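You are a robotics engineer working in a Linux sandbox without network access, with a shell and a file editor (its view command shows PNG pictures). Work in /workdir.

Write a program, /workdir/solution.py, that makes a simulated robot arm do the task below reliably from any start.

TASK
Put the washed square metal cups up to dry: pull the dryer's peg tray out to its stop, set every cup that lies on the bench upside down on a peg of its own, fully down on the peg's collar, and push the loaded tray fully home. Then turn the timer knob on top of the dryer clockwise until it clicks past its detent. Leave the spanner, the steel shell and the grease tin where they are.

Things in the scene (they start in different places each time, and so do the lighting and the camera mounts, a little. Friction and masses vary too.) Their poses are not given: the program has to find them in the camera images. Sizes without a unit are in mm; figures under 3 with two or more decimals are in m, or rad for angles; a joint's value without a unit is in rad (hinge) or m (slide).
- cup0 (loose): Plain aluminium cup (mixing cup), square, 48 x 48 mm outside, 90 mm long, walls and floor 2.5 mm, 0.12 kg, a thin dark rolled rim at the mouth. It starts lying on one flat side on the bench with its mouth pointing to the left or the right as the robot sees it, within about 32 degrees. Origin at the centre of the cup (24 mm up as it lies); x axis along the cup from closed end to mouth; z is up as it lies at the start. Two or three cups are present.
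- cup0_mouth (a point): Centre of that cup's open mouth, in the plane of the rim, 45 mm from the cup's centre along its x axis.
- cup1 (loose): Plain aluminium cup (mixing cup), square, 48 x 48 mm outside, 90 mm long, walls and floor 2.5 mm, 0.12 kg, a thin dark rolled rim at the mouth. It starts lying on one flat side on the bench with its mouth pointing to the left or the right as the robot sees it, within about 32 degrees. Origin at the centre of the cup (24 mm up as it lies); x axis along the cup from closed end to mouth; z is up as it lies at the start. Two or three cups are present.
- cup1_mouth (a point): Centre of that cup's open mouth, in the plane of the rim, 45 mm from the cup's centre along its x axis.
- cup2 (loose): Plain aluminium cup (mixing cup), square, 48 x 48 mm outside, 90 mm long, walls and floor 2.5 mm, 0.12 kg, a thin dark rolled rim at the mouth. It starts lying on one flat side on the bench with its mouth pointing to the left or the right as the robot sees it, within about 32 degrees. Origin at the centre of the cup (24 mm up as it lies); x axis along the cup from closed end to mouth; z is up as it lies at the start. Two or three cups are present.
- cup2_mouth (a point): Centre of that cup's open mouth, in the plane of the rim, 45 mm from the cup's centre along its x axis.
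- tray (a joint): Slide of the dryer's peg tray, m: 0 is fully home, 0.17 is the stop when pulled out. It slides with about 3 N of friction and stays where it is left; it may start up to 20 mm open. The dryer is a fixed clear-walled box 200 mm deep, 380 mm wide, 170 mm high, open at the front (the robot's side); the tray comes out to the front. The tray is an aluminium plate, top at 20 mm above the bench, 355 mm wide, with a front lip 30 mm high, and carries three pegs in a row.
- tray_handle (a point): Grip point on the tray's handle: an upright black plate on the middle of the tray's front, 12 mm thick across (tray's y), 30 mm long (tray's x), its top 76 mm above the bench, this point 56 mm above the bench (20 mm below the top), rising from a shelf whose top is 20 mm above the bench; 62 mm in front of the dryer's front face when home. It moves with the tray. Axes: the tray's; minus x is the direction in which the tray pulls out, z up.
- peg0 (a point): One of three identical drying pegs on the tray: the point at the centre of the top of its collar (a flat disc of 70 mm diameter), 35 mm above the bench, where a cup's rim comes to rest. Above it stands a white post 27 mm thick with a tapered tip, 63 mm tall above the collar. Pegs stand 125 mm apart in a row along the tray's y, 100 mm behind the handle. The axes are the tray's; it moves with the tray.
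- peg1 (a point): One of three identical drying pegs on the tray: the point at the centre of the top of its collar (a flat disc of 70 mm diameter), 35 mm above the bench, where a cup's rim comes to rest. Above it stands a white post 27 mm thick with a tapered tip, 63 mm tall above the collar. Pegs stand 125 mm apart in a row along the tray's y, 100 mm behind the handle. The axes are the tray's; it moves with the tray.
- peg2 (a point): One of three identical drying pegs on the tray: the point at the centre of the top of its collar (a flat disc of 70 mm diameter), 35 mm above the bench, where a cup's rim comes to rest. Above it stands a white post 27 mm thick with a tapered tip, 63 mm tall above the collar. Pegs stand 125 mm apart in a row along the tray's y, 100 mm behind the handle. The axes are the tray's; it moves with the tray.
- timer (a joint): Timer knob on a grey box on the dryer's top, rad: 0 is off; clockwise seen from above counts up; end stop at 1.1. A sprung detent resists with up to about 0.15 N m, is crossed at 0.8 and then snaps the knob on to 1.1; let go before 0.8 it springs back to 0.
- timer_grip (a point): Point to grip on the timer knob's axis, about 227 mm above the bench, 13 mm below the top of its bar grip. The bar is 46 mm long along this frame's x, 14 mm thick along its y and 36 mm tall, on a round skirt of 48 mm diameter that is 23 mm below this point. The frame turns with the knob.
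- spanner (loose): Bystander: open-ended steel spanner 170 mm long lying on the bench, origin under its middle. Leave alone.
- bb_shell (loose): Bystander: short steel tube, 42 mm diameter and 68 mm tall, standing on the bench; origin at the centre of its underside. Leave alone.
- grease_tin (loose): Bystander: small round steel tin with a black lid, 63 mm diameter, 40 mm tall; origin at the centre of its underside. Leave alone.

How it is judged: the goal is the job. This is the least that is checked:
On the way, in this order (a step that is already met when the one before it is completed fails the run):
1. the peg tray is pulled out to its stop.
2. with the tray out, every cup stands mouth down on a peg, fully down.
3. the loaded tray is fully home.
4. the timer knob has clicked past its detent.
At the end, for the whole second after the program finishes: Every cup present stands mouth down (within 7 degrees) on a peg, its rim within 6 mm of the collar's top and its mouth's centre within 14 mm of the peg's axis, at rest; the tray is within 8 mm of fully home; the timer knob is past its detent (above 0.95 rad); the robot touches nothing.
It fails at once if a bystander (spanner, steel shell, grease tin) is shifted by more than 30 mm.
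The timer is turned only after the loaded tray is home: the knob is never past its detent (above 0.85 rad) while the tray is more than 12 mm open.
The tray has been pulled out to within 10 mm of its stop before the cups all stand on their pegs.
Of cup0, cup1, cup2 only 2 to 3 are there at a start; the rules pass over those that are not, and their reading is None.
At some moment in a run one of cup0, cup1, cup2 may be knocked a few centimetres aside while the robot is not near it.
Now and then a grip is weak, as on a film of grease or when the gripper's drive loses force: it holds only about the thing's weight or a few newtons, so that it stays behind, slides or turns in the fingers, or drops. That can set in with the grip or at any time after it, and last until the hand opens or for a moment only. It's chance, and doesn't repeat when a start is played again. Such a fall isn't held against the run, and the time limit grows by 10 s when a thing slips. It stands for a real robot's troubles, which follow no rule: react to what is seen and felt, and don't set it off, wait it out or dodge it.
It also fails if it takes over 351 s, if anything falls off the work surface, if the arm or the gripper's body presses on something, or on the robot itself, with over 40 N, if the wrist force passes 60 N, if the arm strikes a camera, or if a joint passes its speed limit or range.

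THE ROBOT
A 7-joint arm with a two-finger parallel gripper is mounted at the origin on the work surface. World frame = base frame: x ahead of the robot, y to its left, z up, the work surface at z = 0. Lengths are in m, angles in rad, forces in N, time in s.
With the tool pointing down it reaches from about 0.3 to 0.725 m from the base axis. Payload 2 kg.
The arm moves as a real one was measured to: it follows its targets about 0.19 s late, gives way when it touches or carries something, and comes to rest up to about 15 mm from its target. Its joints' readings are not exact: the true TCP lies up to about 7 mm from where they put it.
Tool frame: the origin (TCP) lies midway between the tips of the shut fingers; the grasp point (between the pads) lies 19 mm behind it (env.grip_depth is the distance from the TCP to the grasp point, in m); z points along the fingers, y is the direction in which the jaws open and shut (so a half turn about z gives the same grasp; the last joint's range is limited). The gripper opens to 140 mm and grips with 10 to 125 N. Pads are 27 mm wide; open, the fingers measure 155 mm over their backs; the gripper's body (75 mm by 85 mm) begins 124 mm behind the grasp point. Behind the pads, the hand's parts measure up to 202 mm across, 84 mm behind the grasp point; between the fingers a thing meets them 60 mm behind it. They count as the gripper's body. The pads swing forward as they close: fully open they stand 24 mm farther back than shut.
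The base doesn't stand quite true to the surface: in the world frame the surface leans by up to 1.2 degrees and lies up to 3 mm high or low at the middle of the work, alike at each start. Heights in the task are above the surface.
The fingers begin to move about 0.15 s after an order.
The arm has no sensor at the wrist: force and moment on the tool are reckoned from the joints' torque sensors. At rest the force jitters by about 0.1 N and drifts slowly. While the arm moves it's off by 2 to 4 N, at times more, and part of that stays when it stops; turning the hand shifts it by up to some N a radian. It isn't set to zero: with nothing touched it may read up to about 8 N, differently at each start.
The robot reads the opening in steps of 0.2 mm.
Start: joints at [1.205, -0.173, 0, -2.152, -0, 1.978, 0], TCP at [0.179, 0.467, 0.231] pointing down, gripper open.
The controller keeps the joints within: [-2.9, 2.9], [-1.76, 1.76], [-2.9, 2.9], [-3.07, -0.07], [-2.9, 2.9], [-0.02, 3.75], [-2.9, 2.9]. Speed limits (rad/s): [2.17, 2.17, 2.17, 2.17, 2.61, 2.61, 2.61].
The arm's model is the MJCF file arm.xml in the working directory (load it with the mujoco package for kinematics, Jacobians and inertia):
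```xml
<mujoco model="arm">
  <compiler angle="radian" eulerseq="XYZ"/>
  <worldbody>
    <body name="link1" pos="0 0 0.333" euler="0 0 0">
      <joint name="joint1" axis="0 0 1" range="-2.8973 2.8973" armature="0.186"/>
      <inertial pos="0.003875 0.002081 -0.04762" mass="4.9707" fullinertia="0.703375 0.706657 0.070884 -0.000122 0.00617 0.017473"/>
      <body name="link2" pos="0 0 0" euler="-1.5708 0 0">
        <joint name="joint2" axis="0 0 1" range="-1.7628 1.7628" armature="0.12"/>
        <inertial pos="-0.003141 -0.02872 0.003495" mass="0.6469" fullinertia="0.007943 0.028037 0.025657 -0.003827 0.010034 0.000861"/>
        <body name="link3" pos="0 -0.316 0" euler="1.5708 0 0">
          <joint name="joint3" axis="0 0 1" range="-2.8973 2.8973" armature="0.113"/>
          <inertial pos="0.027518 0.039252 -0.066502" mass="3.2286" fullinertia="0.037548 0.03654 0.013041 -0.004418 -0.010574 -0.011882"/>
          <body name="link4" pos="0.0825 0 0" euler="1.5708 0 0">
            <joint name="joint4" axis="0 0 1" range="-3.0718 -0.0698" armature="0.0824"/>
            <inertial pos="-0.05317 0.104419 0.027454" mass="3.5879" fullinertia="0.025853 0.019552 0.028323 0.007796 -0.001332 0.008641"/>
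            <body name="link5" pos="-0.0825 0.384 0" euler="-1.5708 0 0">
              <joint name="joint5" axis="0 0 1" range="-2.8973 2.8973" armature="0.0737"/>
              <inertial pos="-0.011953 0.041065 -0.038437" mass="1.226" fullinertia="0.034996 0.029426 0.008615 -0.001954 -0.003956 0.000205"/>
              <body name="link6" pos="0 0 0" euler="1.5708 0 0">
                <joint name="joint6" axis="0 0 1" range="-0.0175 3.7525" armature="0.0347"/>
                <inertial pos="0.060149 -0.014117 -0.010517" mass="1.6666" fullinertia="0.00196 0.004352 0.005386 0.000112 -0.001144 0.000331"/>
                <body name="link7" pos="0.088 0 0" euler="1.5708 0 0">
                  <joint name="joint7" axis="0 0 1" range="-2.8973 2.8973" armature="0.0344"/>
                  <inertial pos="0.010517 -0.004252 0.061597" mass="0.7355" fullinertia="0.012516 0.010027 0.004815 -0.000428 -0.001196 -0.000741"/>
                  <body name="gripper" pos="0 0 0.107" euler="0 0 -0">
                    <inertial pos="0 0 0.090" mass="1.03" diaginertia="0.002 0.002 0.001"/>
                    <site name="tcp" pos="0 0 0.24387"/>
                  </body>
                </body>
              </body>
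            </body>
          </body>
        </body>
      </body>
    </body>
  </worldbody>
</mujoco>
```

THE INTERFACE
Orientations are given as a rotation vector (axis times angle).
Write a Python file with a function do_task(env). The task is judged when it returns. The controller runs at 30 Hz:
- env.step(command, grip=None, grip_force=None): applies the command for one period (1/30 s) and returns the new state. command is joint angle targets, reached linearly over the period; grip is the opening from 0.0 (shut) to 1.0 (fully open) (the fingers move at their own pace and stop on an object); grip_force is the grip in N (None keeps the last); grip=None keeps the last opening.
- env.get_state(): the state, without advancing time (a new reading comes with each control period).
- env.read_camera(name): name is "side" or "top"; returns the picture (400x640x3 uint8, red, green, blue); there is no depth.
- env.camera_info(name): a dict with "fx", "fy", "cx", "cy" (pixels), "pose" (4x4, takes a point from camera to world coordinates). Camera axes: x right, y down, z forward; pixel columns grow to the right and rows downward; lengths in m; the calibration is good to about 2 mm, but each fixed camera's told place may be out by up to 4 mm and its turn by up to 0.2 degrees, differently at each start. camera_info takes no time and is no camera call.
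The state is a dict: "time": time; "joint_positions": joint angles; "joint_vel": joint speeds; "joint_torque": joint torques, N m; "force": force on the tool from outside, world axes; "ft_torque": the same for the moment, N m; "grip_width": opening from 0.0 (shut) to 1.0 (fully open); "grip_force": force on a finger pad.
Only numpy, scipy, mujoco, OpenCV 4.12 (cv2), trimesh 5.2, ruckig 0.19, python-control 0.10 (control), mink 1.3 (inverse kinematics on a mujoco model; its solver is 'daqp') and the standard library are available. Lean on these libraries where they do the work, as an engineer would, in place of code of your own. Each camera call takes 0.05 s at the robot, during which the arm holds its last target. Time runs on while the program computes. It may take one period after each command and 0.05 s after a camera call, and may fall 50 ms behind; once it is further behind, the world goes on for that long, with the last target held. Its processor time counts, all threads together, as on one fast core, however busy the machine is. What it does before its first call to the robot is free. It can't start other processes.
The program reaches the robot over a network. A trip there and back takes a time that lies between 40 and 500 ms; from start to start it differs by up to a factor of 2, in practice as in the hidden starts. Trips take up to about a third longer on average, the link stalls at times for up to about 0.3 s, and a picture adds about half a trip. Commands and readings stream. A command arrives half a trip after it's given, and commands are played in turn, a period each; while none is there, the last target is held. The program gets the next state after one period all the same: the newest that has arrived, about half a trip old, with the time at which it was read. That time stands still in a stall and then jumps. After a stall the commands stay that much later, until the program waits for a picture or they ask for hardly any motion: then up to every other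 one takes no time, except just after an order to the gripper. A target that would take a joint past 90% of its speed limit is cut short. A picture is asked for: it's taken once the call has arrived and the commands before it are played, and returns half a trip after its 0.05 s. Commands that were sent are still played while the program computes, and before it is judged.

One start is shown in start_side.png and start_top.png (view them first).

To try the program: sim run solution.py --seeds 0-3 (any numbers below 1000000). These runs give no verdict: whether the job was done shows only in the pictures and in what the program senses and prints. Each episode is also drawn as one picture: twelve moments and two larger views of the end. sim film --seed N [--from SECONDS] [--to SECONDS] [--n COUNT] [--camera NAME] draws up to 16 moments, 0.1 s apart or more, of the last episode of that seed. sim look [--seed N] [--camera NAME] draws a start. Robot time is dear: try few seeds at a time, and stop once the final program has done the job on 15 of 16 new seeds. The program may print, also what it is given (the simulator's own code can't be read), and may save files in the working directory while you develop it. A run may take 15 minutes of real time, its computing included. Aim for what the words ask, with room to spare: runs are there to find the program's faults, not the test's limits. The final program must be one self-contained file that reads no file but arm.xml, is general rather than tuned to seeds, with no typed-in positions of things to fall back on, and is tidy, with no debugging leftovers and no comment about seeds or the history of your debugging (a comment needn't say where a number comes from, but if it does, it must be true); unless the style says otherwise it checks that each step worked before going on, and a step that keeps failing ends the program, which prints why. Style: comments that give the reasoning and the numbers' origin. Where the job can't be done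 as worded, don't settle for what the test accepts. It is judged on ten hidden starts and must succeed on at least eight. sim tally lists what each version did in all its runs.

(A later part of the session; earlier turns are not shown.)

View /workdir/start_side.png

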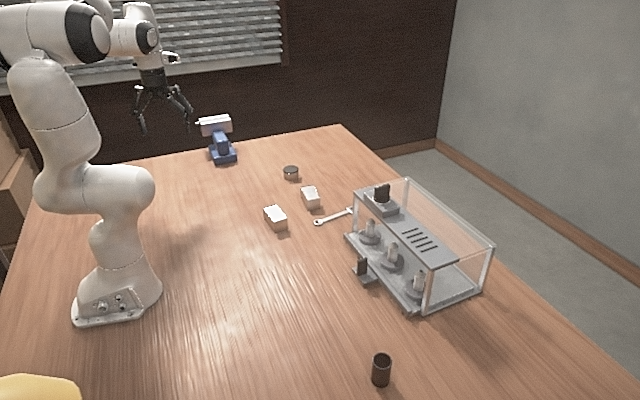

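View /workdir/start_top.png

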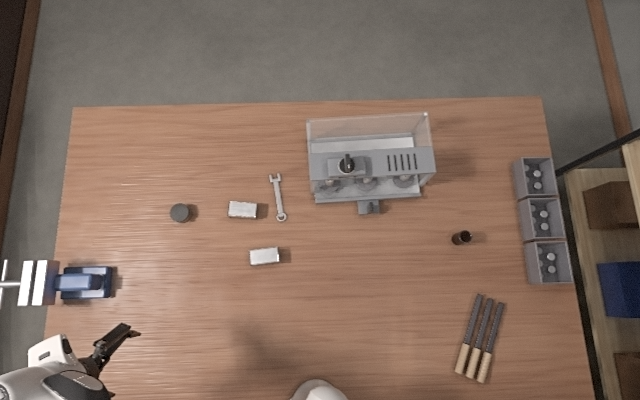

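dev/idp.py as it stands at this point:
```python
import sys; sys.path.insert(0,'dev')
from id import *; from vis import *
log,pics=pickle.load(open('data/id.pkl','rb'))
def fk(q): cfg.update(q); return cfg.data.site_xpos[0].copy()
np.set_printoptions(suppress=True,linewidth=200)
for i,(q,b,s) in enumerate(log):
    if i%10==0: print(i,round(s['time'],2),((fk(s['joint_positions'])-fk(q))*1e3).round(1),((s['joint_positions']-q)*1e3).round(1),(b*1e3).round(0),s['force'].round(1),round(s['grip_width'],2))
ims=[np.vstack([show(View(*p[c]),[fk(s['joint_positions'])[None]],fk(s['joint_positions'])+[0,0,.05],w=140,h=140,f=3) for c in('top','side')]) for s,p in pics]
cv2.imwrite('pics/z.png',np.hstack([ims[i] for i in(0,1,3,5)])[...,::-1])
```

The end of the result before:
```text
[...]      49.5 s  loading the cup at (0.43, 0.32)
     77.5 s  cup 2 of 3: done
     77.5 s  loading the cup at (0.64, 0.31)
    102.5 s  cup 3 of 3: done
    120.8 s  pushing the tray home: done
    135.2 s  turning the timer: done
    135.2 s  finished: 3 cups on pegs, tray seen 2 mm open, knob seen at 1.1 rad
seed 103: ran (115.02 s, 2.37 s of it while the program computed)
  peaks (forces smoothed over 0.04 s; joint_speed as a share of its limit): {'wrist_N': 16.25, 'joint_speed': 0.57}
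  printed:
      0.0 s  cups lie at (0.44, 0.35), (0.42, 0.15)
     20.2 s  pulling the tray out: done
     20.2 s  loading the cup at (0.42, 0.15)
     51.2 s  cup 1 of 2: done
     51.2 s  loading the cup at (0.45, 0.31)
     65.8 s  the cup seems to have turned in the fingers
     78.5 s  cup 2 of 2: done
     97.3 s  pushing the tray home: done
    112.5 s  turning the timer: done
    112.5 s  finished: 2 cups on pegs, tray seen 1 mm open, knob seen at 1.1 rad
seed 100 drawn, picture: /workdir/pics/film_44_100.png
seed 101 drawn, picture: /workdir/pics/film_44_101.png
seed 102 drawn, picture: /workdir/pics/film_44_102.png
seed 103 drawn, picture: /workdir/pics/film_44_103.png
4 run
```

```bash
cd /workdir; cat > dev/ends.py <<'E'
import sys,glob,cv2,numpy as np,os
R=[]
for s in sys.argv[1:]:
    im=cv2.imread(max(glob.glob(f'pics/film_*_{s}.png'),key=os.path.getmtime))
    top=cv2.resize(im[675+80:675+340,110:500],None,fx=1.6,fy=1.6,interpolation=cv2.INTER_CUBIC)
    side=cv2.resize(im[675+160:675+368,600+270:600+520],None,fx=2,fy=2,interpolation=cv2.INTER_CUBIC)
    side=(255*(side/255.)**(.6 if side.mean()<85 else 1)).astype(np.uint8)
    r=np.hstack([top[:416,:560],side[:416,30:470]]); cv2.putText(r,s,(5,25),0,.9,(0,255,255),2); R.append(r)
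cv2.imwrite('pics/z.png',np.vstack([np.hstack(R[i:i+2]) for i in range(0,len(R),2)]))
E
python dev/ends.py 100 101 102 103
```

View /workdir/pics/z.png

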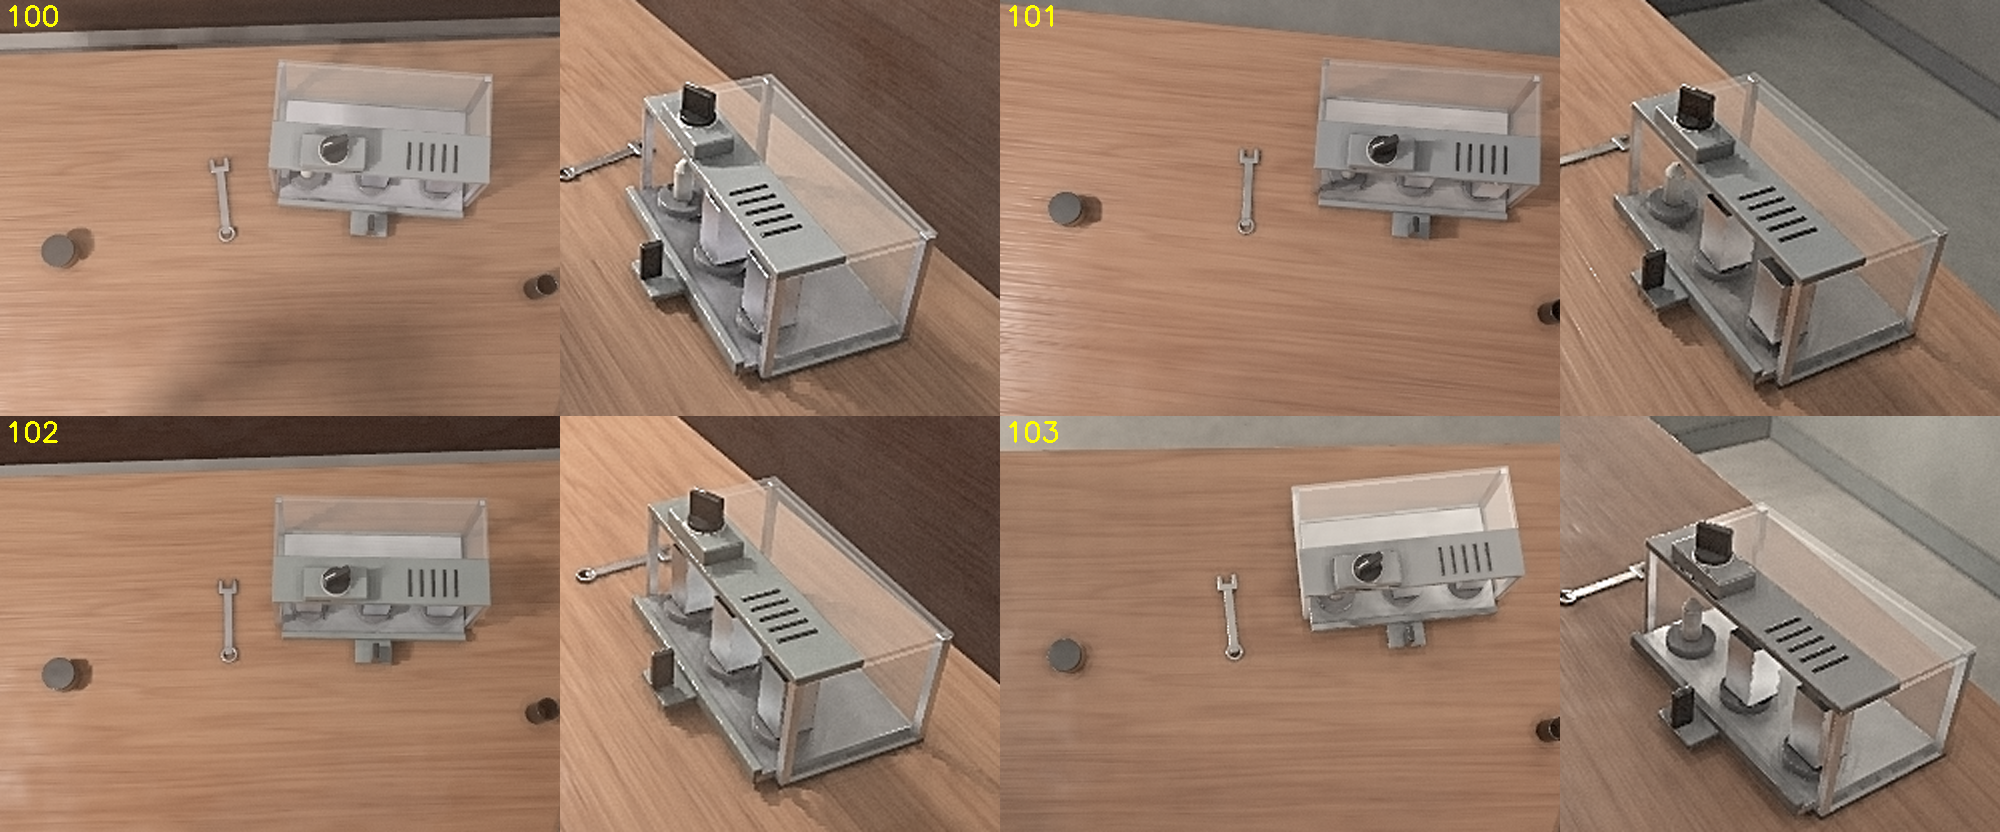

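```bash
cd /workdir; sim run solution.py --seeds 104-109 | grep -vE "drawn|printed|: done"; python dev/ends.py 104 105 106 107 108 109
```

View /workdir/pics/z.png

```text
seed 104: ran (145.58 s, 4.06 s of it while the program computed)
  peaks (forces smoothed over 0.04 s; joint_speed as a share of its limit): {'wrist_N': 20.07, 'joint_speed': 0.57}
      0.0 s  cups lie at (0.45, 0.17), (0.46, 0.31), (0.62, 0.24)
     18.7 s  loading the cup at (0.45, 0.17)
     47.2 s  loading the cup at (0.50, 0.30)
     72.3 s  loading the cup at (0.62, 0.24)
     83.5 s  cup 3 of 3: the cup slipped from the fingers
     85.7 s  loading the cup at (0.60, 0.24)
    143.3 s  finished: 3 cups on pegs, tray seen -1 mm open, knob seen at 1.0 rad
seed 105: ran (134.15 s, 3.82 s of it while the program computed)
  peaks (forces smoothed over 0.04 s; joint_speed as a share of its limit): {'wrist_N': 23.24, 'joint_speed': 0.57}
      0.0 s  cups lie at (0.44, 0.35), (0.43, 0.18), (0.60, 0.25)
     18.7 s  loading the cup at (0.43, 0.18)
     48.4 s  loading the cup at (0.40, 0.36)
     73.6 s  loading the cup at (0.60, 0.25)
    131.9 s  finished: 3 cups on pegs, tray seen 3 mm open, knob seen at 1.1 rad
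seed 106: ran (144.23 s, 4.25 s of it while the program computed)
  peaks (forces smoothed over 0.04 s; joint_speed as a share of its limit): {'wrist_N': 15.08, 'joint_speed': 0.56}
      0.0 s  cups lie at (0.42, 0.34), (0.43, 0.14), (0.60, 0.24)
     20.0 s  loading the cup at (0.43, 0.14)
     51.1 s  loading the cup at (0.49, 0.37)
     80.6 s  loading the cup at (0.60, 0.24)
    141.7 s  finished: 3 cups on pegs, tray seen -2 mm open, knob seen at 1.1 rad
seed 107: ran (54.97 s, 3.12 s of it while the program computed)
  peaks (forces smoothed over 0.04 s; joint_speed as a share of its limit): {'wrist_N': 12.25, 'joint_speed': 0.57}
      0.0 s  cups lie at (0.42, 0.15), (0.46, 0.31)
     19.6 s  loading the cup at (0.42, 0.15)
    Stopped: a cup is lost from sight
seed 108: ran (147.99 s, 4.21 s of it while the program computed)
  peaks (forces smoothed over 0.04 s; joint_speed as a share of its limit): {'wrist_N': 15.66, 'joint_speed': 0.57}
      0.0 s  cups lie at (0.45, 0.34), (0.42, 0.15), (0.59, 0.29)
     20.4 s  loading the cup at (0.42, 0.15)
     51.8 s  loading the cup at (0.45, 0.34)
     83.0 s  loading the cup at (0.59, 0.29)
    145.3 s  finished: 3 cups on pegs, tray seen 1 mm open, knob seen at 1.0 rad
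seed 109: ran (117.61 s, 2.99 s of it while the program computed)
  peaks (forces smoothed over 0.04 s; joint_speed as a share of its limit): {'wrist_N': 21.2, 'joint_speed': 0.57}
      0.0 s  cups lie at (0.43, 0.13), (0.60, 0.27)
     20.2 s  loading the cup at (0.43, 0.13)
     52.0 s  loading the cup at (0.60, 0.27)
    114.8 s  finished: 2 cups on pegs, tray seen -1 mm open, knob seen at 1.2 rad
6 run
```

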